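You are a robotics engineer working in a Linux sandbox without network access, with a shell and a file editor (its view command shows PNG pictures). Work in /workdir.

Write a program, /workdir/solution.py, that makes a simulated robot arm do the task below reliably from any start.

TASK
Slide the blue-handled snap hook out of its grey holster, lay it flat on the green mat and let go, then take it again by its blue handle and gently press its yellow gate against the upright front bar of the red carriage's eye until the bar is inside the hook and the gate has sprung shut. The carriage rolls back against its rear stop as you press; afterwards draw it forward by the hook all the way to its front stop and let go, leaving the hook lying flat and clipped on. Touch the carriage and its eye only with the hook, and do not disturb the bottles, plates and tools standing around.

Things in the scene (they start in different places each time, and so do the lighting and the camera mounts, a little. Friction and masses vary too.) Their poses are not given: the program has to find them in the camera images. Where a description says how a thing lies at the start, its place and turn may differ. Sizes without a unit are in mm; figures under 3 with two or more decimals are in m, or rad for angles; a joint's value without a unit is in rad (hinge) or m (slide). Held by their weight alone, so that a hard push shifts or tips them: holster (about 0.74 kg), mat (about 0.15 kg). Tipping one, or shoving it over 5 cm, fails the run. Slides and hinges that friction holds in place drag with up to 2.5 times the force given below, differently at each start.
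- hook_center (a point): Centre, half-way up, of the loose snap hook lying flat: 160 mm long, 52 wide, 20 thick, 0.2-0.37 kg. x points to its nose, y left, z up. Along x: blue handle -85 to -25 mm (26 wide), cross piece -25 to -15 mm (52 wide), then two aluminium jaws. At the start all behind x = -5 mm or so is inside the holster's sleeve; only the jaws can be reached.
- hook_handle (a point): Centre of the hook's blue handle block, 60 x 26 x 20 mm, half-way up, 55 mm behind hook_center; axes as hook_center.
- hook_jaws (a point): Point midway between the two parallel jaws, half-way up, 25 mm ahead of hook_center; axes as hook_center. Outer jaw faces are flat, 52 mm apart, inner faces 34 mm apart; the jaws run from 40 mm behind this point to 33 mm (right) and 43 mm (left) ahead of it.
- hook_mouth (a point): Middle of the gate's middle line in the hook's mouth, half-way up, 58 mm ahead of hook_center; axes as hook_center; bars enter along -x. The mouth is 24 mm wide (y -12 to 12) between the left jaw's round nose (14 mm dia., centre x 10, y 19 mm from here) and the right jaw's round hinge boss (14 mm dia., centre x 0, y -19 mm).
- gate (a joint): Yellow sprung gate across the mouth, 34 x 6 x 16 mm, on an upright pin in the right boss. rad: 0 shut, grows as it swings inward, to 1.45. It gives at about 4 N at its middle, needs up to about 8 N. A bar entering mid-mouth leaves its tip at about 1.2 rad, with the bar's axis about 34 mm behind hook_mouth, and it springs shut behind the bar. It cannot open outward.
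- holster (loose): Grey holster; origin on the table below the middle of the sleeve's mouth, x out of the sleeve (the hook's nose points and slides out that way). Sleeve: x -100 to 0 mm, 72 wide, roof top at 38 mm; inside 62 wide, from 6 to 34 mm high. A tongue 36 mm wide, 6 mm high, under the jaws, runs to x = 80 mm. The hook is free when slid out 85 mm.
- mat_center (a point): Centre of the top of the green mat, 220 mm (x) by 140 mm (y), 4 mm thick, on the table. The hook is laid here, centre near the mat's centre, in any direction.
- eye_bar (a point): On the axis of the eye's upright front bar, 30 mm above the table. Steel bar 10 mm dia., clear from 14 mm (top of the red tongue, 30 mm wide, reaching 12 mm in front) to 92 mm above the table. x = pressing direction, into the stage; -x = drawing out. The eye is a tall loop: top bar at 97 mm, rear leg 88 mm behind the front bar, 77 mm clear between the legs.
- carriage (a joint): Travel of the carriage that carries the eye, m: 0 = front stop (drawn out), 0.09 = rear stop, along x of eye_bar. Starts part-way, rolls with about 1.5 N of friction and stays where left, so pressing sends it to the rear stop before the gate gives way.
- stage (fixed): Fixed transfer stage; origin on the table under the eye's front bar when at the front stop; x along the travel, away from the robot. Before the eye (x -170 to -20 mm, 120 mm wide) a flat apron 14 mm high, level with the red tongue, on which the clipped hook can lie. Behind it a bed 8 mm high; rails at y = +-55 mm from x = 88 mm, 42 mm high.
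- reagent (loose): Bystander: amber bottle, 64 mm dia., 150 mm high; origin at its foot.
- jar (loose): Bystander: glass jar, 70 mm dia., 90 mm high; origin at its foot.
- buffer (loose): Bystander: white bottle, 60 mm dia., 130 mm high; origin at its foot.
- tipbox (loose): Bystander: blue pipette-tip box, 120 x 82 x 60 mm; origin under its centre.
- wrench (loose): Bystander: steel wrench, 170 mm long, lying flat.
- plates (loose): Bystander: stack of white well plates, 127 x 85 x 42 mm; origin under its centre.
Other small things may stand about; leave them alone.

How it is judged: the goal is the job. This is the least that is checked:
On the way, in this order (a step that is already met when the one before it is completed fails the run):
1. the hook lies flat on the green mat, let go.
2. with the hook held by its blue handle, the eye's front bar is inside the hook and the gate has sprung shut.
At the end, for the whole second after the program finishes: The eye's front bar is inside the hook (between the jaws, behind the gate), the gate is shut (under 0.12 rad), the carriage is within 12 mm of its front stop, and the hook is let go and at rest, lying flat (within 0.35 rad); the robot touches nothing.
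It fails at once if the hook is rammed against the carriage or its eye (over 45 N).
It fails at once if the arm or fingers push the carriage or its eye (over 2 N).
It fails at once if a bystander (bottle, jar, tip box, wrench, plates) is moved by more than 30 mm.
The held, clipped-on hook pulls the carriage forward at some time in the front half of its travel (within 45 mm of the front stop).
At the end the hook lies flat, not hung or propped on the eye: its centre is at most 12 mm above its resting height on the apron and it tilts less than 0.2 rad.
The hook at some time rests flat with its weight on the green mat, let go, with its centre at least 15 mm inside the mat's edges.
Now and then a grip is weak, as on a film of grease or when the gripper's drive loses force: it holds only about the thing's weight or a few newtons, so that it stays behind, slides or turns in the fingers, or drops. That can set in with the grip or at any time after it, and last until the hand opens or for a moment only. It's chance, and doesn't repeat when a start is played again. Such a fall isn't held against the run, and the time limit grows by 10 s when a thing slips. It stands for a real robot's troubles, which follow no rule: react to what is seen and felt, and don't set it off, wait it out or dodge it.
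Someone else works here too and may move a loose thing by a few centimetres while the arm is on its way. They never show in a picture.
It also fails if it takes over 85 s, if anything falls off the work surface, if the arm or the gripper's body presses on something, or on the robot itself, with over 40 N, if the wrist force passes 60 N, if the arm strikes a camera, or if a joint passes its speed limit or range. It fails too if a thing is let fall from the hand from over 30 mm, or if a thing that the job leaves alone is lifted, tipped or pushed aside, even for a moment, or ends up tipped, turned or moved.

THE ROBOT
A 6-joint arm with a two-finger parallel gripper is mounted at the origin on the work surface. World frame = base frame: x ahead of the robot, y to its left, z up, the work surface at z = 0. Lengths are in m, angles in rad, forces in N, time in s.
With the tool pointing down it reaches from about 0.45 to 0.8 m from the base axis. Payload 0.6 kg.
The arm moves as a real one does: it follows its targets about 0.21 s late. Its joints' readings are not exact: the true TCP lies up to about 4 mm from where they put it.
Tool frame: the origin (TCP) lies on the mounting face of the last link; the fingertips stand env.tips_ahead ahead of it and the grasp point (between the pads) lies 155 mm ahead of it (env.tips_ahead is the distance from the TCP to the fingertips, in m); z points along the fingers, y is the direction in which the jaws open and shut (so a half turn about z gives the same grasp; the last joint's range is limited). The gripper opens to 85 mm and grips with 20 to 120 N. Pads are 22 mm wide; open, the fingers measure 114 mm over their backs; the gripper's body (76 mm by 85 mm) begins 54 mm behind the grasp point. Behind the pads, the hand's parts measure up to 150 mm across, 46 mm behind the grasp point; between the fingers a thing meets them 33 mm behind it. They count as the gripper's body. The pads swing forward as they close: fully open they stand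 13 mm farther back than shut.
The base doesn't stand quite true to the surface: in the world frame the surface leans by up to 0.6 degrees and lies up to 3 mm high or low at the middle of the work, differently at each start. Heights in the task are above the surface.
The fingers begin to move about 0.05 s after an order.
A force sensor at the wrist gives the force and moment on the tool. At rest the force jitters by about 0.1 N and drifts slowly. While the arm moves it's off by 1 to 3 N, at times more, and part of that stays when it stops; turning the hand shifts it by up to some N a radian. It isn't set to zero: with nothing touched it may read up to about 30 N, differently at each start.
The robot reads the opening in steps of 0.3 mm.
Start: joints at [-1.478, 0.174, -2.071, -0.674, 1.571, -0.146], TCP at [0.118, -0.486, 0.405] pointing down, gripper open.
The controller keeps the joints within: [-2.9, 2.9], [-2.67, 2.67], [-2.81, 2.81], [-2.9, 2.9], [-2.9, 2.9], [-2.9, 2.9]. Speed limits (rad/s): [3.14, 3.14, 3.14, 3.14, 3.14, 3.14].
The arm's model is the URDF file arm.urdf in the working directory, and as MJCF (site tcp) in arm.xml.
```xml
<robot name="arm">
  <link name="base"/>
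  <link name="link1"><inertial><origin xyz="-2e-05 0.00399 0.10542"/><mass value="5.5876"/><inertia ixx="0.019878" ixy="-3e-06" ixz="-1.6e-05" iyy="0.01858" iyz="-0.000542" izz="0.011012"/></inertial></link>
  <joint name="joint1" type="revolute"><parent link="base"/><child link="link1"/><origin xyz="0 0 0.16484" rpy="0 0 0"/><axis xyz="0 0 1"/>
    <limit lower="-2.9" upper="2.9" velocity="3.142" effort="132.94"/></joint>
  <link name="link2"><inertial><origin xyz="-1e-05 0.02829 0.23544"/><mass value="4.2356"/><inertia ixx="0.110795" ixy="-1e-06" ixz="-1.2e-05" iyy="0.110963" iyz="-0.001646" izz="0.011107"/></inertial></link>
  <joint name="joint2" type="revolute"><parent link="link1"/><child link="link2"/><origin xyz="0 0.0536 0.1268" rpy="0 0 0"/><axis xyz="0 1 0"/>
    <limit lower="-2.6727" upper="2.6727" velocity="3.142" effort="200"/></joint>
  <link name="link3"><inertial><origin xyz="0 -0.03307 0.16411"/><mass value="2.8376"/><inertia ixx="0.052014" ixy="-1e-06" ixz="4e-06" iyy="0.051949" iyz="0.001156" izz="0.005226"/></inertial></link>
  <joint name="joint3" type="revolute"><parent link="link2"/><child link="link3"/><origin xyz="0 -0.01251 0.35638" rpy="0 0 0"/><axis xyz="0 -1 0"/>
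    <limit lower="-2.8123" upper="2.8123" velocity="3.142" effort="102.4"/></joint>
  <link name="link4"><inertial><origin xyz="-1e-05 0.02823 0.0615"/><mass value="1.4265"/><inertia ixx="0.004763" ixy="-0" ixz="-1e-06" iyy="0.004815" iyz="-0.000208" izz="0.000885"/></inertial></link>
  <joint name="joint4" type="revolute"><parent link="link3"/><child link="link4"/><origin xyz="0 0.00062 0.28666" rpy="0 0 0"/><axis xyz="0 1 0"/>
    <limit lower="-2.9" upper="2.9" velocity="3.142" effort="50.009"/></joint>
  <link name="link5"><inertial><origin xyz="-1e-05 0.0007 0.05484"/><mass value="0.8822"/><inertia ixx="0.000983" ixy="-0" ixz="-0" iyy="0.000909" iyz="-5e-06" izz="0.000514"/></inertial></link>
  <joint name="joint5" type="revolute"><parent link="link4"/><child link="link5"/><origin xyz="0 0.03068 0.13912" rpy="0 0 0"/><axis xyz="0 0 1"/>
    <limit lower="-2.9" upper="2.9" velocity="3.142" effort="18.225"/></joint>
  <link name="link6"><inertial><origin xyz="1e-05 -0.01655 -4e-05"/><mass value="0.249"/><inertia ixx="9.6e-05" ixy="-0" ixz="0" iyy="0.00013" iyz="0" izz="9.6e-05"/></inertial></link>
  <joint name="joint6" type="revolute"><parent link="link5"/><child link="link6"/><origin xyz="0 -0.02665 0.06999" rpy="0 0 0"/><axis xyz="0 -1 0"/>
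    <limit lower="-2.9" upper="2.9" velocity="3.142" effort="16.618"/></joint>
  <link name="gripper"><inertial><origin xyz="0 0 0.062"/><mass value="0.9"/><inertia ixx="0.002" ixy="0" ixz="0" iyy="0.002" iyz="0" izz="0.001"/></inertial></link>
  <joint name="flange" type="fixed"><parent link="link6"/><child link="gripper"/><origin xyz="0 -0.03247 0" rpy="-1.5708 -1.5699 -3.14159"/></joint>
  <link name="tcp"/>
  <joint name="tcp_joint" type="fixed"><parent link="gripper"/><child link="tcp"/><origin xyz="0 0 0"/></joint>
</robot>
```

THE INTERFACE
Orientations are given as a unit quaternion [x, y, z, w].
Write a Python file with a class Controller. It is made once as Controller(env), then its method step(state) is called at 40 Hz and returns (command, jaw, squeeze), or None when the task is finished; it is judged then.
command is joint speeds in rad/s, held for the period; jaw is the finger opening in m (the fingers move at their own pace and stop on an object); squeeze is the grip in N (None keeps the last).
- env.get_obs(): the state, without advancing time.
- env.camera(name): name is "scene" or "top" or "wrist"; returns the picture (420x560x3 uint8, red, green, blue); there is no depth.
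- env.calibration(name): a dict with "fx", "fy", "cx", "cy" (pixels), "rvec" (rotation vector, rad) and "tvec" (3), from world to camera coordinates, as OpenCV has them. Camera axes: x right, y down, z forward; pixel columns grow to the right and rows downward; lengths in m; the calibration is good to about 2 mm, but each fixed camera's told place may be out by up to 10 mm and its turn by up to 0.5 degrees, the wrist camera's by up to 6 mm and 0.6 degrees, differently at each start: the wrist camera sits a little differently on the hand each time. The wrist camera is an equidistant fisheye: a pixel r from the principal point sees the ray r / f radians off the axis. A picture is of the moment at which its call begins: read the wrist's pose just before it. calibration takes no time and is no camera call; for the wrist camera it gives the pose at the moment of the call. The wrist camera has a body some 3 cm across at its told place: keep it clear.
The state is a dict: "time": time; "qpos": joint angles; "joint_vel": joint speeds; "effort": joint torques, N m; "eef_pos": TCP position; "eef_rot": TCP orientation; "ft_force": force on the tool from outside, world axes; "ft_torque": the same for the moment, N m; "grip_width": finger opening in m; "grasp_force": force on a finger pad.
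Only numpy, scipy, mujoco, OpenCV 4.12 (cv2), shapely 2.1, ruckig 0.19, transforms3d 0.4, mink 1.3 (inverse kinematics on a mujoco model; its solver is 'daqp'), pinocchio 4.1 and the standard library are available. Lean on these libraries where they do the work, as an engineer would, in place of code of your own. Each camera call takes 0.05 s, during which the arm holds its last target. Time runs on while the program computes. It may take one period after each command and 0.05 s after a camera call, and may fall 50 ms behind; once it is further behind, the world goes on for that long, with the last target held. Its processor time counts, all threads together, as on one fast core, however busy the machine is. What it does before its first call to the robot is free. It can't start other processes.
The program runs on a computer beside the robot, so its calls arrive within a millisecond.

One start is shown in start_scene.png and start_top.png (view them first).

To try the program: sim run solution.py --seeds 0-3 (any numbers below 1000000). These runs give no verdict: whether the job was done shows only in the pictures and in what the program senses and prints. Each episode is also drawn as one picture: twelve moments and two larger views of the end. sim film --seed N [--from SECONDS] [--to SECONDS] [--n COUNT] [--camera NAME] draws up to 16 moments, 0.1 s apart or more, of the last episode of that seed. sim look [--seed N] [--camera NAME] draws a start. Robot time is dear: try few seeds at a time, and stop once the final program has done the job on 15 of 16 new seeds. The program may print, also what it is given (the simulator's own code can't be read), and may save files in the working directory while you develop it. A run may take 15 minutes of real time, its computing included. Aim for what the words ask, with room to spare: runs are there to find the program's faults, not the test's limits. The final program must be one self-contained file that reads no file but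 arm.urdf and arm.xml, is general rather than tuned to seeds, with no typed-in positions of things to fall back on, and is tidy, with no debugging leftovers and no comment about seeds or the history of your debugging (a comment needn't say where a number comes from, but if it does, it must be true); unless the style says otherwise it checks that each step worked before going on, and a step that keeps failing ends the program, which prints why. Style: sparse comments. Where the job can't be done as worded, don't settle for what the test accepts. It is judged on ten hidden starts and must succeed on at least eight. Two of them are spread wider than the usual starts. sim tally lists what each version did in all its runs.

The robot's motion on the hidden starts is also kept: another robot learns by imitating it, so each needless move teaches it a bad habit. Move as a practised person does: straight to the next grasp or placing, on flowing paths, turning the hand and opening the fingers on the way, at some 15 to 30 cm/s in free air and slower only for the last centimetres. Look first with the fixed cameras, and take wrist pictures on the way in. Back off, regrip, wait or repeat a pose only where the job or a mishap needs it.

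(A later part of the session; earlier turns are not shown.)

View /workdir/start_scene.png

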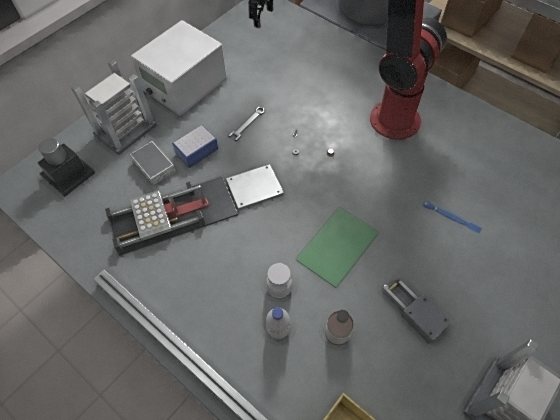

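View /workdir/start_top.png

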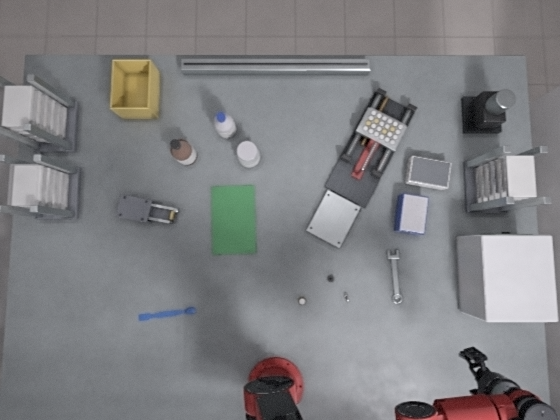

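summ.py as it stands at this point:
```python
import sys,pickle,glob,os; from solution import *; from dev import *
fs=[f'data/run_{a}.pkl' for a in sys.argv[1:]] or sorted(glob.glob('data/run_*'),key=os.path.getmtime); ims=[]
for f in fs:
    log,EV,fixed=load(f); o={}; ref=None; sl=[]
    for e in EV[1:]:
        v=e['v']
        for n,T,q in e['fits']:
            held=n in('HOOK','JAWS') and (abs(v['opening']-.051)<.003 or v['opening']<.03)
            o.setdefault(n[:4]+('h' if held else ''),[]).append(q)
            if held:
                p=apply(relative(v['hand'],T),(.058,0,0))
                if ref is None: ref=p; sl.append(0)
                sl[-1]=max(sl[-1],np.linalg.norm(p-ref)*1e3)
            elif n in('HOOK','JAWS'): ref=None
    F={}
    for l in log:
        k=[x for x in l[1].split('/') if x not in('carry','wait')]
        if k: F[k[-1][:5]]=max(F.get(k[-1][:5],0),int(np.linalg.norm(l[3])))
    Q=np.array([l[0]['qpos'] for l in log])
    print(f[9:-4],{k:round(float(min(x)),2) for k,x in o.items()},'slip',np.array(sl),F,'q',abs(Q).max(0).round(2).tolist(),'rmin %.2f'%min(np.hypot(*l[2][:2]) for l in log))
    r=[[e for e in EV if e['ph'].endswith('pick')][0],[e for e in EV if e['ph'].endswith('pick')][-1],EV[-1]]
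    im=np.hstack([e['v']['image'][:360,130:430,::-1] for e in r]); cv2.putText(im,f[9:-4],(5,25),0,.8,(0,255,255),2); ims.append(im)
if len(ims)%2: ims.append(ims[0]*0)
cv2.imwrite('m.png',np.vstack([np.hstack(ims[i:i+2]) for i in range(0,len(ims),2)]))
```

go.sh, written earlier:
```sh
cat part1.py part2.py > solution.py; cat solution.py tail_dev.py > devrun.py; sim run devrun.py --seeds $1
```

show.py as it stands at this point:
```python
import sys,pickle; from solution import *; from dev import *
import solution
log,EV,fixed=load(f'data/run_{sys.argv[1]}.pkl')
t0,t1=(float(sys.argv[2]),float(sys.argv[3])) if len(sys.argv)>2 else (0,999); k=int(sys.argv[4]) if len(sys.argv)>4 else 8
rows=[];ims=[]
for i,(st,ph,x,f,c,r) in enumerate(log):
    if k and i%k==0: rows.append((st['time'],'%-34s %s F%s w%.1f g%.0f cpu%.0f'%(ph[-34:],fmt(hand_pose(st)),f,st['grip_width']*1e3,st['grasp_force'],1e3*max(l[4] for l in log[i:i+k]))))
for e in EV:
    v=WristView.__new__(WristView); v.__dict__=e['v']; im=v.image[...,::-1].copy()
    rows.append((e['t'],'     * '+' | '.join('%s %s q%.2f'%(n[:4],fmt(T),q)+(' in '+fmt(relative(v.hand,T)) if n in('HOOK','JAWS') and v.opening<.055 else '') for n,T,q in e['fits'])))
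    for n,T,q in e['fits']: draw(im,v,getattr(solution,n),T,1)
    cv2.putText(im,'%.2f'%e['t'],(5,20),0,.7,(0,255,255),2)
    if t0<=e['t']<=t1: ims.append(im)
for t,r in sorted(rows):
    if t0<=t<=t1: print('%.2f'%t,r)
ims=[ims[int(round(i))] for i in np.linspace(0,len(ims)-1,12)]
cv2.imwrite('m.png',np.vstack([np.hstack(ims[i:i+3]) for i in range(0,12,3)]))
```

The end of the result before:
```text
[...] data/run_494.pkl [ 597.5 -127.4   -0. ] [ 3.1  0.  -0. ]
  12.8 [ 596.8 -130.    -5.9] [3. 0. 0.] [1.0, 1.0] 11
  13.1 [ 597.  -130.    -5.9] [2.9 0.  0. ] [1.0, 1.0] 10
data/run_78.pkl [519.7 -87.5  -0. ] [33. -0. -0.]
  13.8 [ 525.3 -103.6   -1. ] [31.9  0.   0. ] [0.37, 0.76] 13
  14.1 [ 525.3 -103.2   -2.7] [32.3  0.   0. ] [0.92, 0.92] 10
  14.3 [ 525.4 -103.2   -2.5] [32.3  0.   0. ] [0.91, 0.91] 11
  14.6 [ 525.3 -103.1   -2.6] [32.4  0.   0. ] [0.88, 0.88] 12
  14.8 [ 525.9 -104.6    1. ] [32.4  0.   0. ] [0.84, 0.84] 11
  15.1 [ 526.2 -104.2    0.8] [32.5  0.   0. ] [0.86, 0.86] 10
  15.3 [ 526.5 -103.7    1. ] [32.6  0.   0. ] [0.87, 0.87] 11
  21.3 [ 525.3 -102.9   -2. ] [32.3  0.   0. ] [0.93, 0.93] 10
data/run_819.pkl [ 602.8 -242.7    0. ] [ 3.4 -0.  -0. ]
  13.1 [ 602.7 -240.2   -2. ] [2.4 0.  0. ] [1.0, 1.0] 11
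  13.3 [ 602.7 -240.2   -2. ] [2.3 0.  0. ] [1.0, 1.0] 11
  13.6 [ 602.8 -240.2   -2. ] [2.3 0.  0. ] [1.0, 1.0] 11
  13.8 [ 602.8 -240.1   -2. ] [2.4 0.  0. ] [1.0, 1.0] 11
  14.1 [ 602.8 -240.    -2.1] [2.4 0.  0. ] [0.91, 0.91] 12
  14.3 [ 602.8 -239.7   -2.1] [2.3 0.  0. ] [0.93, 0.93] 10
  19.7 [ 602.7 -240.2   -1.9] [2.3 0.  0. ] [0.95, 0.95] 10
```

```bash
cd /workdir; mv data/run_* old/; sed -i "s/v.__dict__=e\['v'\];/v.__dict__=dict(e['v'],hook=None);/" show.py; sed -i 's/--seeds \$1/--seeds $1 | grep -v -e drawn -e printed: | sed "s\/(forces smoothed.*limit)\/\/"/' go.sh; sh go.sh 1,3,5,9,10,14; python3 summ.py
```

```text
seed 1: ran (26.3 s, 0.23 s of it while the program computed)
  peaks : {'wrist_N': 32.03, 'joint_speed': 0.66}
    12.1 s: the hook slipped in the fingers
    Done: hook clipped on, carriage 0 mm from its front stop.
    data/run_78.pkl
seed 3: ran (20.02 s, 0.25 s of it while the program computed)
  peaks : {'wrist_N': 12.57, 'joint_speed': 0.63}; upsets: ['mat was moved 25 mm at 2.5 s']
    Done: hook clipped on, carriage 1 mm from its front stop.
    data/run_346.pkl
seed 5: ran (20.23 s, 0.26 s of it while the program computed)
  peaks : {'wrist_N': 12.33, 'joint_speed': 0.76}
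    Done: hook clipped on, carriage 1 mm from its front stop.
    data/run_494.pkl
seed 9: ran (20.53 s, 0.23 s of it while the program computed)
  peaks : {'wrist_N': 11.24, 'joint_speed': 0.63}; upsets: ['mat was moved 22 mm at 4.3 s']
    Done: hook clipped on, carriage 0 mm from its front stop.
    data/run_416.pkl
seed 10: ran (20.27 s, 0.27 s of it while the program computed)
  peaks : {'wrist_N': 11.71, 'joint_speed': 0.52}
    Done: hook clipped on, carriage 1 mm from its front stop.
    data/run_601.pkl
seed 14: ran (19.93 s, 0.21 s of it while the program computed)
  peaks : {'wrist_N': 10.97, 'joint_speed': 0.68}
    Done: hook clipped on, carriage 1 mm from its front stop.
    data/run_705.pkl
6 run
494 {'STAG': 0.92, 'JAWS': 0.62, 'JAWSh': 0.88, 'MAT': 0.0, 'HOOKh': 0.67, 'HOOK': 0.75, 'TONG': 0.9} slip [1.8 1.3] {'': 6, 'reach': 3, 'pick': 5, 'lay_o': 5, 'touch': 7, 'let_g': 12, 'line_': 7, 'press': 9, 'draw': 8, 'clip_': 6} q [1.48, 0.97, 2.64, 2.03, 1.58, 2.32] rmin 0.38
346 {'STAG': 0.79, 'JAWS': 0.8, 'JAWSh': 0.73, 'MAT': 0.91, 'HOOKh': 0.7, 'HOOK': 0.84, 'TONG': 1.0} slip [3.5 0.8] {'': 7, 'reach': 3, 'pick': 6, 'lay_o': 6, 'touch': 8, 'let_g': 14, 'line_': 7, 'press': 9, 'draw': 9, 'clip_': 7} q [1.48, 1.0, 2.67, 2.07, 1.58, 1.93] rmin 0.38
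78 {'STAG': 0.81, 'JAWS': 0.81, 'JAWSh': 0.8, 'MAT': 0.0, 'HOOKh': 0.68, 'HOOK': 0.81, 'TONG': 0.9} slip [ 1.5 11.4  0.9] {'': 7, 'reach': 4, 'pick': 6, 'lay_o': 7, 'touch': 7, 'let_g': 32, 'line_': 7, 'recov': 6, 'press': 9, 'draw': 9, 'clip_': 7} q [1.48, 1.08, 2.77, 2.26, 1.57, 2.43] rmin 0.33
416 {'STAG': 0.58, 'JAWS': 0.83, 'JAWSh': 0.9, 'MAT': 0.58, 'HOOKh': 0.67, 'HOOK': 0.79, 'TONG': 1.0} slip [1.8 1. ] {'': 6, 'reach': 3, 'pick': 3, 'lay_o': 6, 'touch': 6, 'let_g': 11, 'line_': 6, 'press': 7, 'draw': 6, 'clip_': 6} q [1.48, 1.0, 2.32, 1.44, 1.58, 2.3] rmin 0.43
705 {'STAG': 0.84, 'JAWS': 0.84, 'JAWSh': 0.75, 'MAT': 0.17, 'HOOKh': 0.76, 'HOOK': 0.83, 'TONG': 0.9} slip [1.8 1.5] {'': 5, 'reach': 3, 'pick': 5, 'lay_o': 5, 'touch': 7, 'let_g': 14, 'line_': 7, 'press': 8, 'draw': 9, 'clip_': 5} q [1.48, 1.02, 2.63, 2.01, 1.58, 1.76] rmin 0.39
601 {'STAG': 0.97, 'JAWS': 0.66, 'JAWSh': 0.8, 'MAT': 0.58, 'HOOKh': 0.65, 'HOOK': 0.79, 'TONG': 0.9} slip [1.1 1.9] {'': 6, 'reach': 2, 'pick': 5, 'lay_o': 5, 'touch': 7, 'let_g': 12, 'line_': 6, 'press': 7, 'draw': 7, 'clip_': 6} q [1.48, 1.03, 2.49, 1.79, 1.57, 1.88] rmin 0.43
```

```bash
cd /workdir; cp m.png z.png; python3 show.py 78 8.5 16.5 7 | cut -c1-150;  python3 show.py 346 1 9 0 | cut -c1-150; python3 show.py 78 10 15 0 >/dev/null
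```

View /workdir/z.png

View /workdir/m.png

```text
8.50 lay_on_mat/carry                   [405.7 185.3  37.7] [ 8.7 -0.1 -0. ] F[ 2.3  3.7 -5.5] w50.5 g76 cpu13
8.70      * HOOK [393.8 171.7  24.2] [18.2 -3.3 -0.2] q0.88 in [-14.6   0.3 -11.6] [-0.3 -3.1 -0.1]
8.72 lay_on_mat/touch_down/carry        [408.2 173.3  33.4] [21.5 -0.1 -0.1] F[-0.1 -0.  -0. ] w50.5 g76 cpu2
8.90 lay_on_mat/touch_down/carry        [408.3 170.4  29.1] [24.6 -0.  -0. ] F[-0.5  0.1  0.2] w50.5 g76 cpu1
9.07 lay_on_mat/touch_down/carry        [407.3 169.6  25.3] [25.4  0.1 -0. ] F[-0.2  0.2  0.1] w50.5 g76 cpu2
9.25 lay_on_mat/touch_down/carry        [407.2 169.5  21.7] [25.5  0.1 -0. ] F[-0.6  0.8  2.5] w50.5 g76 cpu1
9.43 lay_on_mat/let_go                  [407.5 169.3  19.5] [25.6  0.1 -0. ] F[-0.7  0.4  1.7] w60.0 g0 cpu19
9.50      * HOOK [394.7 163.1  10.9] [25.5 -0.  -0. ] q0.90
9.65 clip_and_draw/pick/reach_for       [407.1 169.2  24.2] [25.6  0.2 -0. ] F[-0.3 -0.1  2.5] w67.1 g0 cpu21
9.85      * HOOK [394.7 163.   11.2] [25.7  0.  -0. ] q0.82
9.88 clip_and_draw/pick/reach_for       [403.9 167.4  44. ] [25.6 -0.1 -0.1] F[-0.2  0.3  3.6] w67.1 g0 cpu1
10.05 clip_and_draw/pick/reach_for       [388.9 160.   53. ] [25.6 -0.1 -0.1] F[0.3 0.1 0.2] w56.1 g0 cpu21
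10.10      * HOOK [394.7 162.9  10.6] [25.7  0.  -0. ] q0.89
10.28 clip_and_draw/pick/reach_for       [365.5 148.3  53.2] [25.6 -0.2 -0.1] F[-0.6 -0.7  0.3] w56.1 g0 cpu29
10.35      * HOOK [395.2 162.7  10.8] [25.7  0.1 -0. ] q0.81
10.50 clip_and_draw/pick/reach_for       [357.4 144.1  42.7] [25.7 -0.2 -0.1] F[-0.2 -0.1 -0.1] w56.1 g0 cpu24
10.60      * HOOK [395.4 162.6  10.7] [25.7  0.1 -0. ] q0.85
10.72 clip_and_draw/pick/reach_for       [355.8 143.2  30.1] [25.7 -0.1 -0.1] F[-0.4 -0.4 -0.2] w56.1 g0 cpu1
10.90 clip_and_draw/pick                 [355.3 143.   24.6] [25.7 -0.  -0. ] F[-0.3 -0.1 -0.2] w56.1 g0 cpu1
11.07 clip_and_draw/pick                 [355.2 143.   23.4] [25.7 -0.  -0. ] F[-0.3 -0.1 -0.3] w31.5 g0 cpu1
11.25 clip_and_draw/line_up/carry        [355.6 143.2  23.6] [25.7 -0.2 -0. ] F[-0.6 -0.4  2.7] w24.1 g90 cpu17
11.30      * HOOK [395.9 162.8  10.6] [25.4  0.  -0. ] q0.89 in [ 44.8   0.2 -13.2] [-0.3  0.2  0. ]
11.47 clip_and_draw/line_up/carry        [355.6 143.2  23.6] [25.7 -0.2 -0. ] F[-1.  -0.5  3.6] w24.1 g90 cpu7
11.55      * HOOK [396.1 162.8  10.9] [25.5  0.7 -0. ] q0.88 in [ 45.    0.2 -12.9] [-0.2  0.9 -0. ]
11.70 clip_and_draw/line_up/carry        [354.1 142.8  28.8] [25.7  0.2  0. ] F[-0.  -0.1 -7.5] w24.1 g89 cpu12
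11.80      * HOOK [394.8 162.4  18.1] [25.4  2.4  0. ] q0.86 in [ 44.6   0.1 -14.4] [-0.3  2.3  0. ]
11.93 clip_and_draw/line_up/carry        [353.8 142.   43.7] [25.8 -0.1 -0. ] F[ 0.9  0.7 -5.8] w23.8 g90 cpu11
12.05      * HOOK [390.5 159.4  26.8] [25.7  5.7 -0. ] q0.89 in [ 43.7   0.1 -19. ] [-0.2  5.7  0. ]
12.15 recover/wait                       [343.7 133.   47.7] [26.3 -0.1 -0. ] F[ 0.9  0.8 -6.9] w23.8 g90 cpu1
12.32 recover/wait                       [335.3 122.1  47.5] [26.6  0.1 -0. ] F[ 0.4 -0.1 -6.4] w23.8 g90 cpu1
12.50 recover                            [333.1 118.6  48. ] [26.8 -0.  -0. ] F[ 0.3  0.5 -6.2] w23.8 g90 cpu1
12.68 recover                            [332.7 118.   47.8] [26.9 -0.1 -0. ] F[ 0.4  0.8 -5.7] w23.8 g90 cpu2
12.85 recover                            [331.7 117.8  43.7] [26.9  0.  -0. ] F[ 0.4  0.6 -6.2] w23.8 g90 cpu1
13.03 recover                            [332.  117.7  37.9] [26.9 -0.  -0. ] F[ 0.2  0.  -6. ] w23.8 g90 cpu1
13.20 recover                            [333.2 118.1  33. ] [26.9 -0.3 -0. ] F[-0.8 -0.1 -0.6] w23.8 g91 cpu1
13.38 recover                            [334.4 118.6  27.9] [26.9 -0.6 -0. ] F[-0.3 -0.1  4.4] w23.8 g92 cpu2
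13.55 recover/let_go                     [334.  118.1  22.5] [26.9 -0.4 -0.1] F[2.  1.8 1.1] w29.7 g1 cpu1
13.72 recover/wait                       [332.8 117.6  22.5] [26.9 -0.1 -0.1] F[ 0.6  0.1 -3.6] w55.2 g0 cpu1
13.90 recover/wait                       [332.3 117.6  23.4] [26.9 -0.  -0. ] F[ 0.5  0.6 -3.8] w56.1 g0 cpu1
14.07 recover/wait                       [331.9 117.5  28.2] [26.9  0.1  0. ] F[ 0.6  0.3 -4. ] w56.1 g0 cpu2
14.25 recover/wait                       [332.2 117.5  44. ] [26.9  0.1  0. ] F[ 0.2  0.1 -3. ] w56.1 g0 cpu3
14.43 recover/wait                       [333.3 117.8  61.5] [26.9 -0.1 -0. ] F[ 0.6  0.4 -3.2] w56.1 g0 cpu21
14.50      * HOOK [375.4 139.3  10.9] [26.4  1.2 -0.1] q0.91
14.65 clip_and_draw/pick/reach_for       [333.  117.9  68.9] [26.9  0.  -0. ] F[ 0.6  0.3 -3.5] w56.1 g0 cpu18
14.75      * HOOK [375.4 139.2  11. ] [26.3  1.2 -0.8] q0.93
14.88 clip_and_draw/pick/reach_for       [331.2 117.9  68.2] [26.7  2.1  0.1] F[ 0.3  0.2 -3.6] w56.1 g0 cpu17
15.00      * HOOK [376.3 139.3  12.2] [26.3  0.9 -2.8] q0.89
15.10 clip_and_draw/pick/reach_for       [333.9 119.2  65.9] [26.4  4.8  0.1] F[ 0.3 -0.3  0.5] w56.1 g0 cpu20
15.25      * HOOK [375.5 139.   11.3] [26.4  0.8 -2.3] q0.89
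15.32 clip_and_draw/pick/reach_for       [334.6 119.5  51.5] [26.3  5.8  0.1] F[ 0.2  0.1 -0.7] w56.1 g0 cpu23
15.50      * HOOK [375.4 139.   11.2] [26.3  0.8 -1.1] q0.89
15.55 clip_and_draw/pick/reach_for       [334.5 119.4  36.5] [26.3  5.9  0.1] F[ 0.   0.4 -0.2] w56.1 g0 cpu2
15.72 clip_and_draw/pick/reach_for       [334.2 119.4  27.6] [26.3  5.9  0.1] F[-0.  -0.1 -0.6] w56.1 g0 cpu2
15.90 clip_and_draw/pick                 [334.9 119.4  25.3] [26.3  5.8  0. ] F[ 0.1  0.  -0.4] w46.6 g0 cpu2
16.07 clip_and_draw/pick                 [335.6 119.5  25.4] [26.4  5.6 -0. ] F[-0.  -0.4  2.5] w24.1 g89 cpu28
16.23      * HOOK [375.9 139.5  11.4] [26.1  0.9 -0.8] q0.82 in [46.2  0.  -9.5] [-0.2 -4.7 -0.8]
16.28      * 
16.35 clip_and_draw/line_up/carry        [335.6 119.5  25.4] [26.4  5.6 -0.1] F[-1.3 -0.1  3.8] w24.1 g89 cpu10
2.65      * STAG [ 523.2 -196.9   -6.9] [20.7 -0.   0. ] q0.83 | STAG [ 523.1 -196.8   -7. ] [20.7 -0.   0. ] q0.86
3.30      * JAWS [433.2 228.7  13.3] [-92.8  -0.    0. ] q0.93
3.55      * JAWS [431.9 230.3  10.3] [-92.9  -0.    0. ] q0.95
3.80      * JAWS [430.4 231.6   7.5] [-92.7   0.    0. ] q0.92
4.05      * JAWS [429.6 230.3   7.4] [-92.8   0.   -0. ] q1.00
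4.30      * JAWS [429.4 229.7   7.9] [-92.7   0.   -0. ] q0.94
4.55      * JAWS [429.3 229.4   7.9] [-92.7   0.   -0. ] q0.83
4.80      * JAWS [429.2 229.2   8.2] [-92.7   0.   -0. ] q0.80
5.33      * JAWS [430.7 229.1   8.1] [-92.9  -0.   -0. ] q0.73 in [-15.5   0.3 -10.5] [-0.2 -0.1 -0.2]
5.58      * JAWS [430.2 228.4   6.6] [-93.   -2.1  -0.1] q0.78 in [-15.2   0.2 -11.3] [-0.3 -2.2 -0.2] | MAT [416.1  38.5  -2.3] [175.4  -0.    0. ] q
5.83      * JAWS [428.7 216.    6.6] [-93.2  -1.7  -0.3] q0.82 in [-16.1   0.3 -11.7] [-0.5 -1.7 -0.2] | MAT [416.1  38.7  -2.7] [175.5   0.   -0. ] q
6.08      * JAWS [428.6 186.7   7.4] [-93.1  -1.   -0.1] q0.90 in [-18.1   0.3 -12.4] [-0.4 -1.  -0.2] | MAT [416.4  38.5  -2.7] [175.1  -0.   -0. ] q
6.33      * JAWS [426.8 153.    7.6] [-93.4  -0.9  -0.1] q0.90 in [-18.    0.4 -12. ] [-0.7 -0.9 -0.2] | MAT [417.3  39.   -3. ] [175.8   0.   -0. ] q
6.58      * HOOK [424.3 135.6   9.8] [-92.6  -0.7  -0.4] q0.88 in [-18.2   0.4 -13.3] [-0.6 -0.6 -0.2] | MAT [417.5  39.6  -2.8] [175.5   0.   -0. ] q
6.83      * HOOK [423.4 128.5  19.6] [-83.8  -1.1  -0.2] q0.86 in [-18.1   0.4 -13.1] [-0.5 -1.  -0.2] | MAT [417.7  39.6  -2.7] [175.6   0.   -0. ] q
7.08      * HOOK [418.8 114.6  19.8] [-64.2  -1.4  -0.3] q0.92 in [-18.2   0.4 -14.1] [-0.4 -1.4 -0.2] | MAT [417.9  39.3  -2.6] [175.7   0.   -0. ] q
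7.33      * HOOK [414.8  94.8  20. ] [-40.1  -1.4  -0.3] q1.00 in [-18.1   0.4 -14. ] [-0.5 -1.5 -0.2] | MAT [417.5  39.5  -1.7] [175.4   0.   -0. ] q
7.58      * HOOK [414.2  72.2  20.8] [-15.   -1.7  -0.3] q0.98 in [-17.9  -0.1 -13.8] [-0.2 -1.8 -0.2] | MAT [417.9  39.7  -2.1] [175.5   0.   -0. ] q
7.83      * HOOK [415.6  50.8  21.2] [ 7.7 -1.1 -0.3] q0.92 in [-18.1  -0.3 -13.3] [ 0.  -1.2 -0.2]
8.65      * HOOK [419.9  38.8   7.2] [20.5 -0.  -0. ] q0.91
8.98      * HOOK [419.7  38.6   6.5] [20.9 -0.   0. ] q0.84
```

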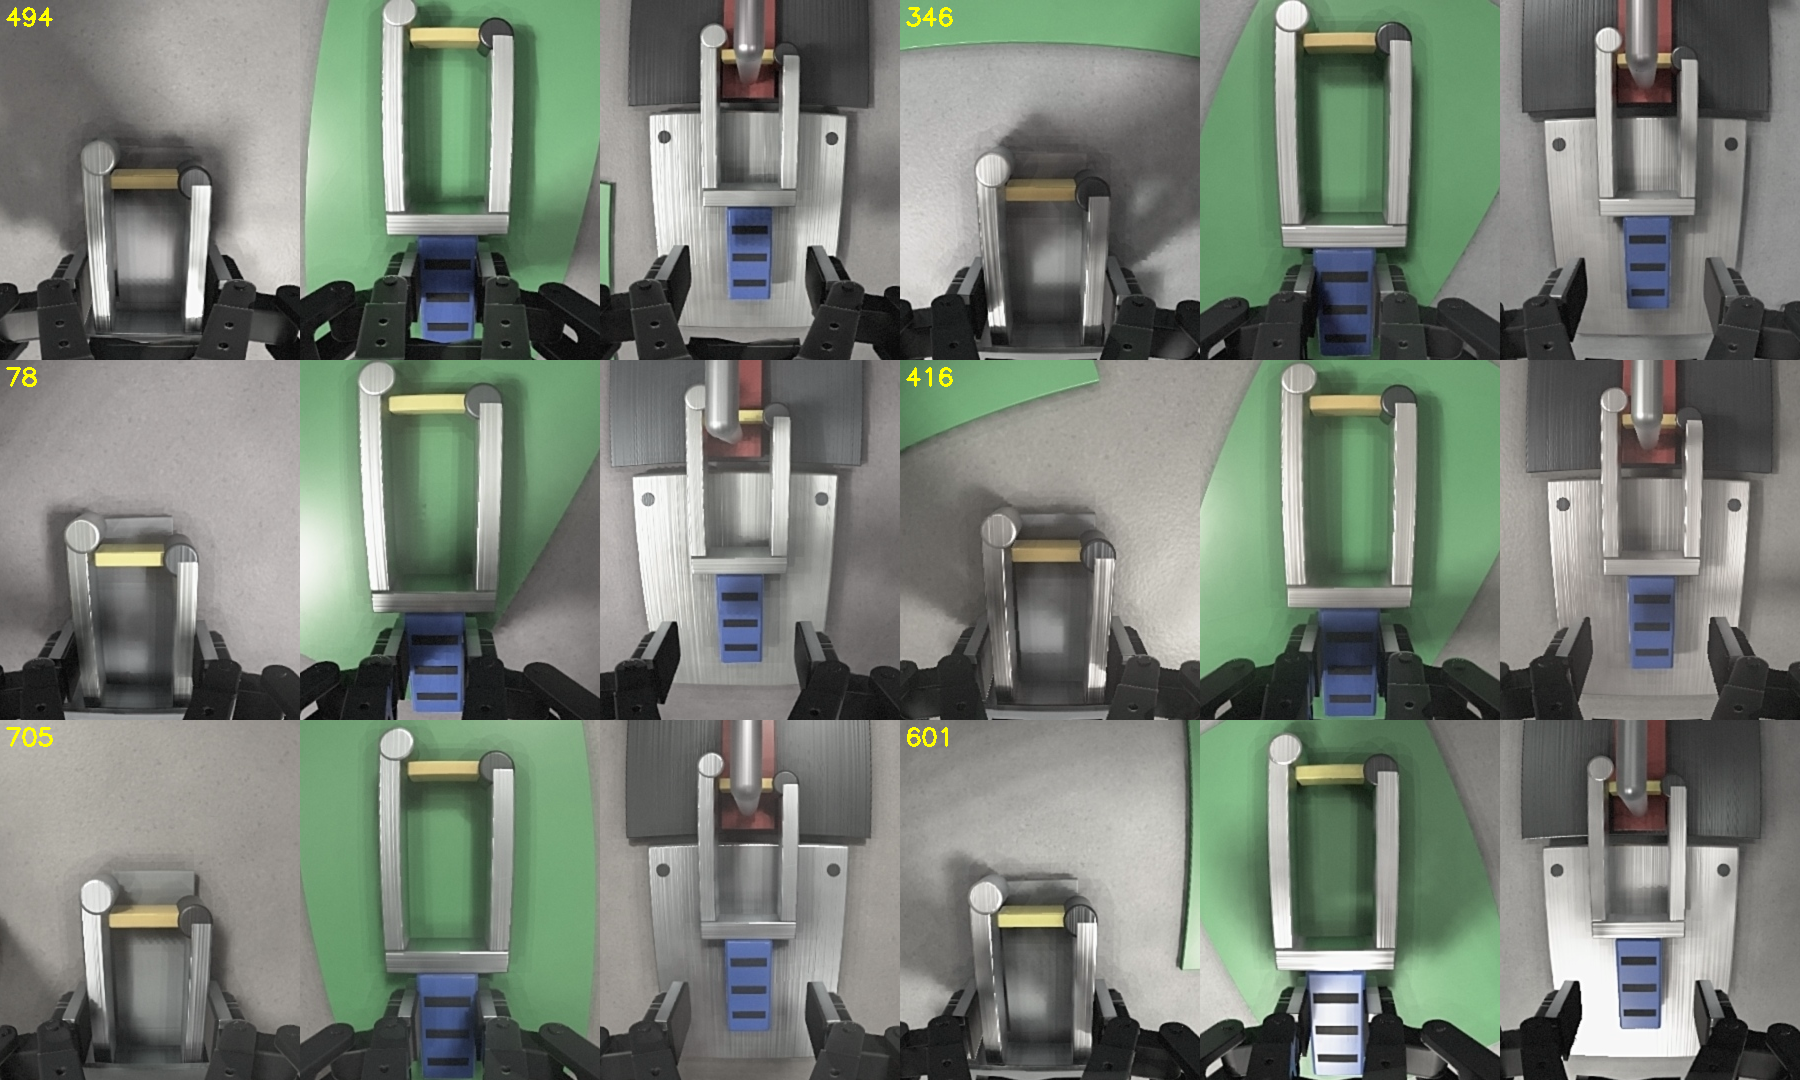

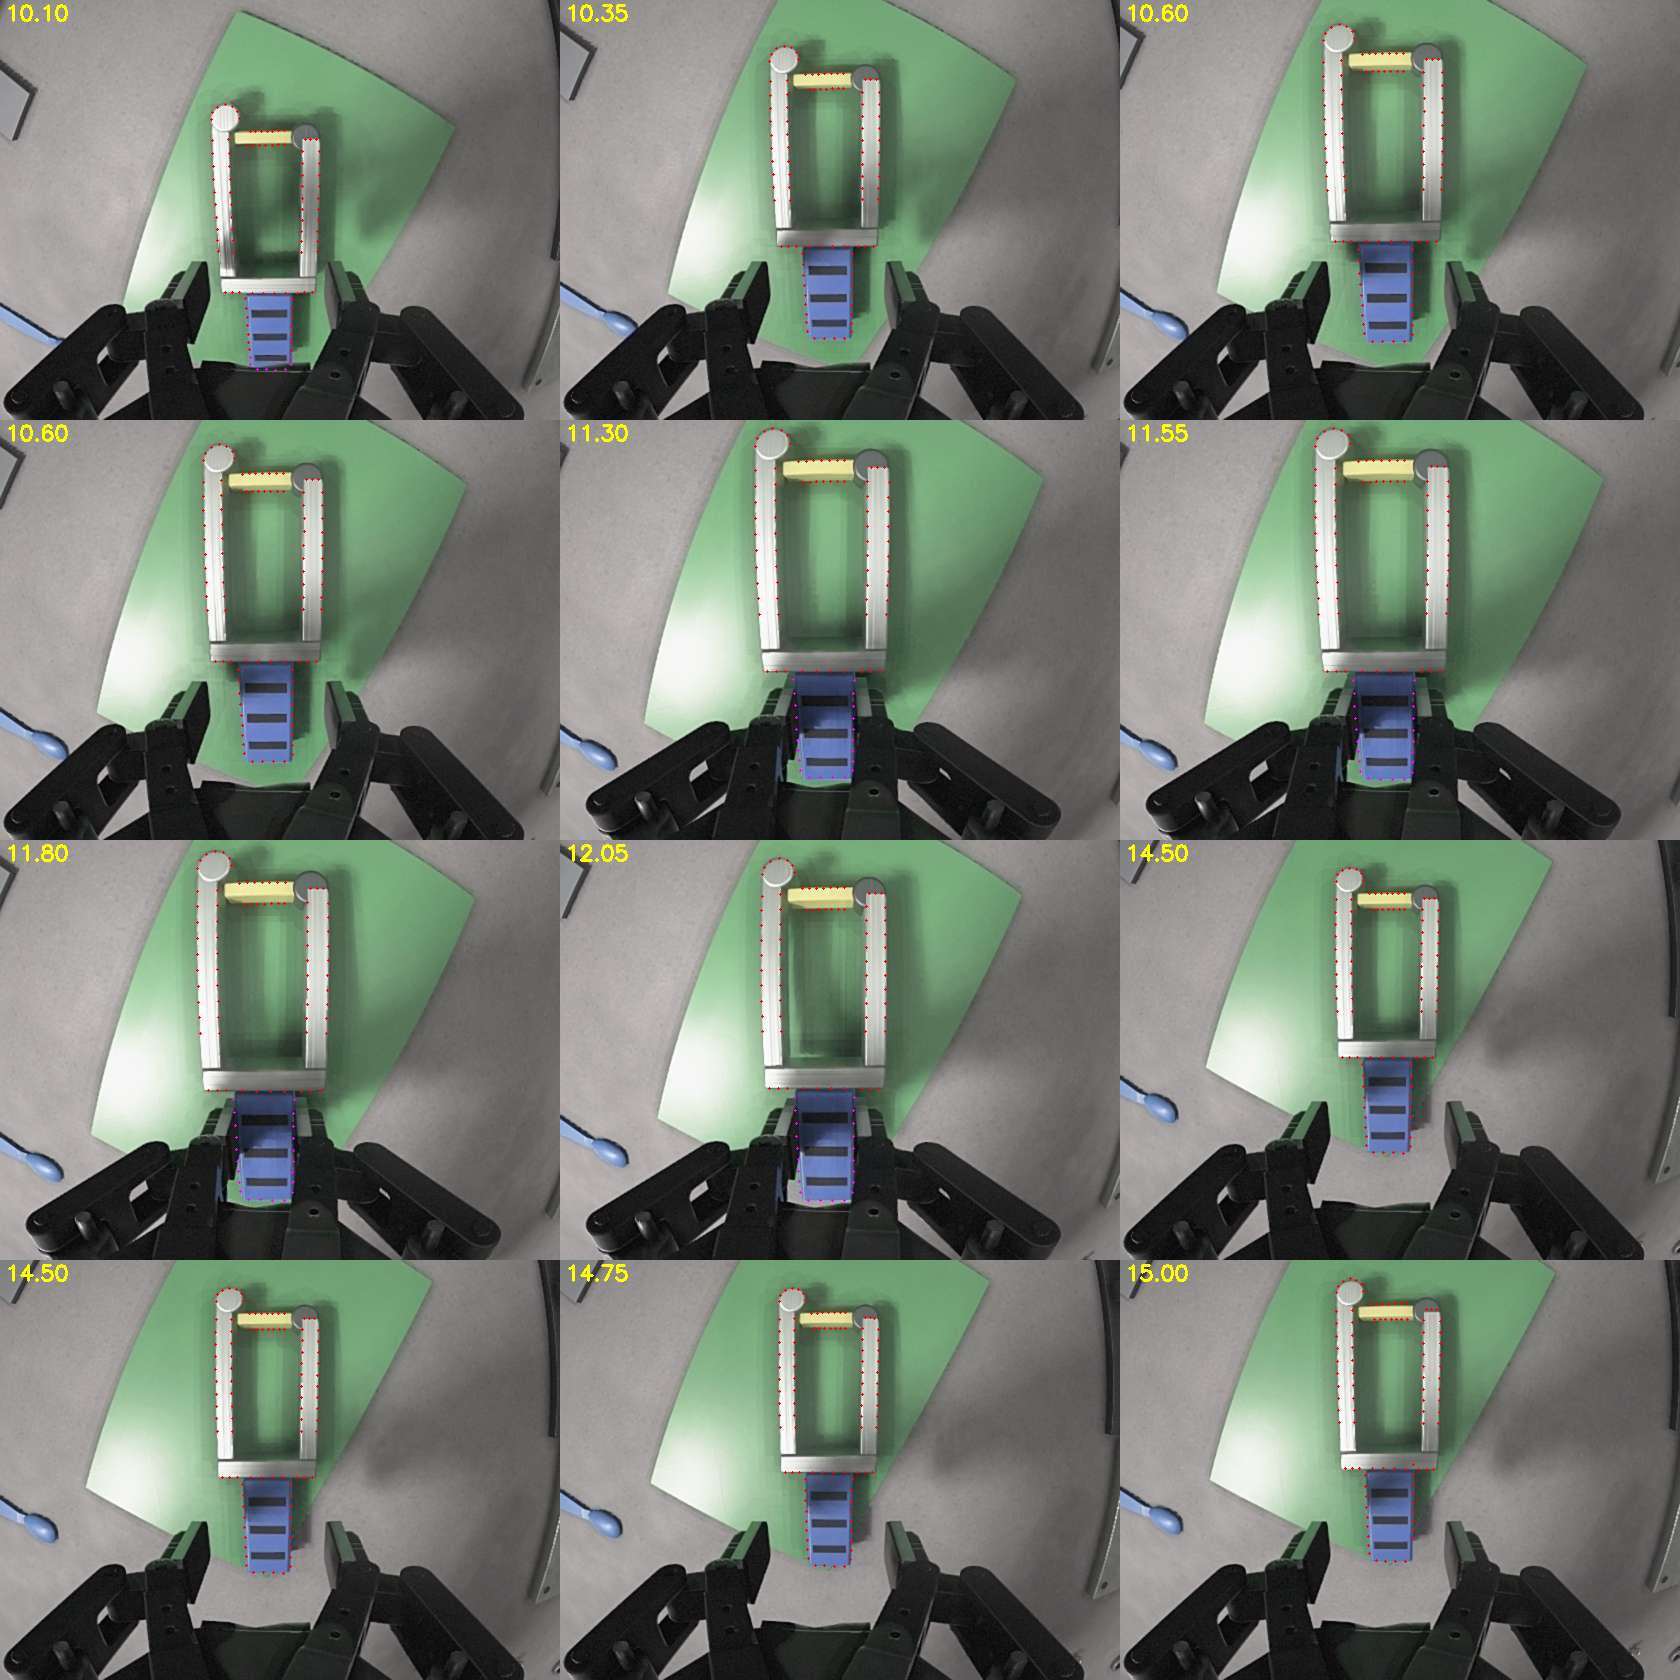

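```bash
cd /workdir; python3 show.py 78 22.9 24.9 2 | cut -c1-150
```

```text
22.93 clip_and_draw/draw/carry           [ 452.6 -151.9   44.8] [32.8  4.7 -0. ] F[ 0.2 -0.2  0.1] w24.1 g89 cpu0
22.98 clip_and_draw/draw/carry           [ 451.5 -152.6   44.7] [32.8  4.7 -0.1] F[ 0.1 -0.3  0.2] w24.1 g89 cpu1
23.02 clip_and_draw/draw/carry           [ 450.6 -153.2   44.8] [32.8  4.7 -0.1] F[-0.2 -0.5  0.1] w24.1 g89 cpu0
23.07 clip_and_draw/draw/carry           [ 449.7 -153.8   44.8] [32.8  4.7 -0.1] F[ 0.  -0.1 -0.1] w24.1 g89 cpu1
23.12 clip_and_draw/draw/carry           [ 448.7 -154.4   44.8] [32.8  4.7 -0.1] F[ 0.1 -0.7 -0.2] w24.1 g89 cpu0
23.18 clip_and_draw/draw/carry           [ 447.8 -155.    44.8] [32.8  4.7 -0.1] F[ 0.3 -0.8 -0. ] w24.1 g89 cpu1
23.23 clip_and_draw/draw/carry           [ 446.9 -155.5   44.8] [32.8  4.7 -0.1] F[ 0.8 -0.7 -0. ] w24.1 g89 cpu0
23.27 clip_and_draw/draw/carry           [ 446.5 -155.6   44.8] [32.8  4.6 -0. ] F[ 2.2 -0.2 -0.8] w24.1 g89 cpu0
23.32 clip_and_draw/draw                 [ 446.4 -155.7   45.1] [32.9  4.5 -0. ] F[ 5.1  1.7 -1.9] w24.1 g89 cpu16
23.40      * HOOK [ 483.9 -131.3   31.4] [32.5 -0.3 -0.8] q0.72 in [ 45.7   0.1 -10.2] [-0.3 -4.7 -0.8] | TONG [ 525.9 -104.     0.2] [32.6  0.  -0. ]
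23.43 clip_and_draw/touch_down/carry     [ 446.2 -155.6   45.3] [32.9  4.3 -0. ] F[ 4.6  2.6 -1.7] w24.1 g89 cpu0
23.48 clip_and_draw/touch_down/carry     [ 446.2 -155.6   45.3] [32.9  4.3 -0. ] F[ 5.3  2.8 -2.1] w24.1 g89 cpu0
23.52 clip_and_draw/touch_down/carry     [ 446.2 -155.6   45.3] [32.9  4.3 -0. ] F[ 4.9  2.7 -2. ] w24.1 g89 cpu0
23.57 clip_and_draw/touch_down/carry     [ 446.3 -155.6   45.3] [32.9  4.3 -0. ] F[ 3.8  2.3 -1.5] w24.1 g89 cpu0
23.62 clip_and_draw/touch_down/carry     [ 446.3 -155.6   45.2] [32.9  4.4 -0.1] F[ 1.7  1.6 -0.8] w24.1 g89 cpu1
23.68 clip_and_draw/touch_down/carry     [ 446.5 -155.6   44.8] [32.9  4.5 -0.1] F[-0.8  0.9  0.8] w24.1 g89 cpu0
23.73 clip_and_draw/touch_down/carry     [ 446.6 -155.7   44. ] [32.9  4.6 -0.1] F[-2.2  0.1  1.5] w24.1 g89 cpu1
23.77 clip_and_draw/touch_down/carry     [ 446.6 -155.6   43. ] [32.8  4.6 -0.1] F[-2.6 -0.7  1.4] w24.1 g89 cpu1
23.82 clip_and_draw/touch_down/carry     [ 446.5 -155.6   41.9] [32.8  4.7 -0. ] F[-2.9 -1.3  1.3] w24.1 g89 cpu1
23.88 clip_and_draw/touch_down/carry     [ 446.5 -155.5   40.7] [32.8  4.8 -0. ] F[-3.7 -1.4  1.2] w24.1 g89 cpu0
23.93 clip_and_draw/touch_down/carry     [ 446.5 -155.5   39.5] [32.8  4.8 -0. ] F[-4.2 -1.7  1. ] w24.1 g89 cpu1
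23.98 clip_and_draw/touch_down/carry     [ 446.5 -155.5   38.4] [32.8  4.8  0. ] F[-4.5 -1.5  0.9] w24.1 g89 cpu0
24.02 clip_and_draw/touch_down/carry     [ 446.5 -155.4   37.2] [32.8  4.9  0. ] F[-5.  -1.8  0.7] w24.1 g89 cpu0
24.07 clip_and_draw/touch_down/carry     [ 446.5 -155.4   36.2] [32.8  4.9  0. ] F[-5.7 -2.6  0.5] w24.1 g89 cpu0
24.12 clip_and_draw/touch_down/carry     [ 446.6 -155.4   35.1] [32.8  4.9  0. ] F[-6.  -3.   0.8] w24.1 g89 cpu1
24.18 clip_and_draw/touch_down/carry     [ 446.7 -155.5   34.3] [32.8  4.9 -0. ] F[-6.5 -2.2  3.1] w24.1 g89 cpu1
24.23 clip_and_draw/let_go               [ 447.6 -156.    34.2] [32.8  4.8 -0.2] F[-7.5 -2.2  7.4] w24.1 g90 cpu0
24.27 clip_and_draw/let_go               [ 448.3 -156.2   33.9] [32.8  4.7 -0.3] F[-7.  -3.5  8.5] w26.4 g0 cpu0
24.32 clip_and_draw/let_go               [ 447.7 -155.2   32.9] [32.8  4.7 -0.1] F[-5.8 -3.   3.1] w33.6 g0 cpu0
24.38 clip_and_draw/let_go               [ 448.  -155.2   33.2] [32.8  4.7 -0.1] F[-6.2 -2.6  3.4] w41.0 g0 cpu1
24.43 clip_and_draw/let_go               [ 448.  -155.2   33.9] [32.8  4.7 -0.1] F[-5.6 -3.   3.2] w48.4 g0 cpu0
24.48 clip_and_draw/wait                 [ 447.8 -155.    34.8] [32.8  4.7 -0. ] F[-5.9 -2.9  2.9] w55.2 g0 cpu0
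24.52 clip_and_draw/wait                 [ 447.6 -154.9   37. ] [32.8  4.7  0. ] F[-5.4 -2.7  2.5] w55.8 g0 cpu2
24.57 clip_and_draw/wait                 [ 447.5 -154.9   40.1] [32.8  4.8  0. ] F[-5.8 -3.   2.5] w56.1 g0 cpu0
24.62 clip_and_draw/wait                 [ 447.5 -154.8   44.4] [32.8  4.8  0. ] F[-6.2 -2.7  2.4] w56.1 g0 cpu0
24.68 clip_and_draw/wait                 [ 447.7 -154.9   49.6] [32.8  4.7  0. ] F[-6.1 -2.3  2.6] w56.1 g0 cpu0
24.73 clip_and_draw/wait                 [ 447.9 -155.    55.4] [32.8  4.7 -0. ] F[-5.7 -2.4  3. ] w56.1 g0 cpu1
24.77 clip_and_draw/wait                 [ 448.1 -155.    61.3] [32.8  4.7 -0.1] F[-5.2 -2.5  2.5] w56.1 g0 cpu0
24.82 clip_and_draw/wait                 [ 448.3 -155.1   67. ] [32.8  4.7 -0.1] F[-5.8 -2.5  3.1] w56.1 g0 cpu0
24.88 clip_and_draw/wait                 [ 448.5 -155.2   72.2] [32.8  4.6 -0.2] F[-5.7 -3.   3.9] w56.1 g0 cpu0
```

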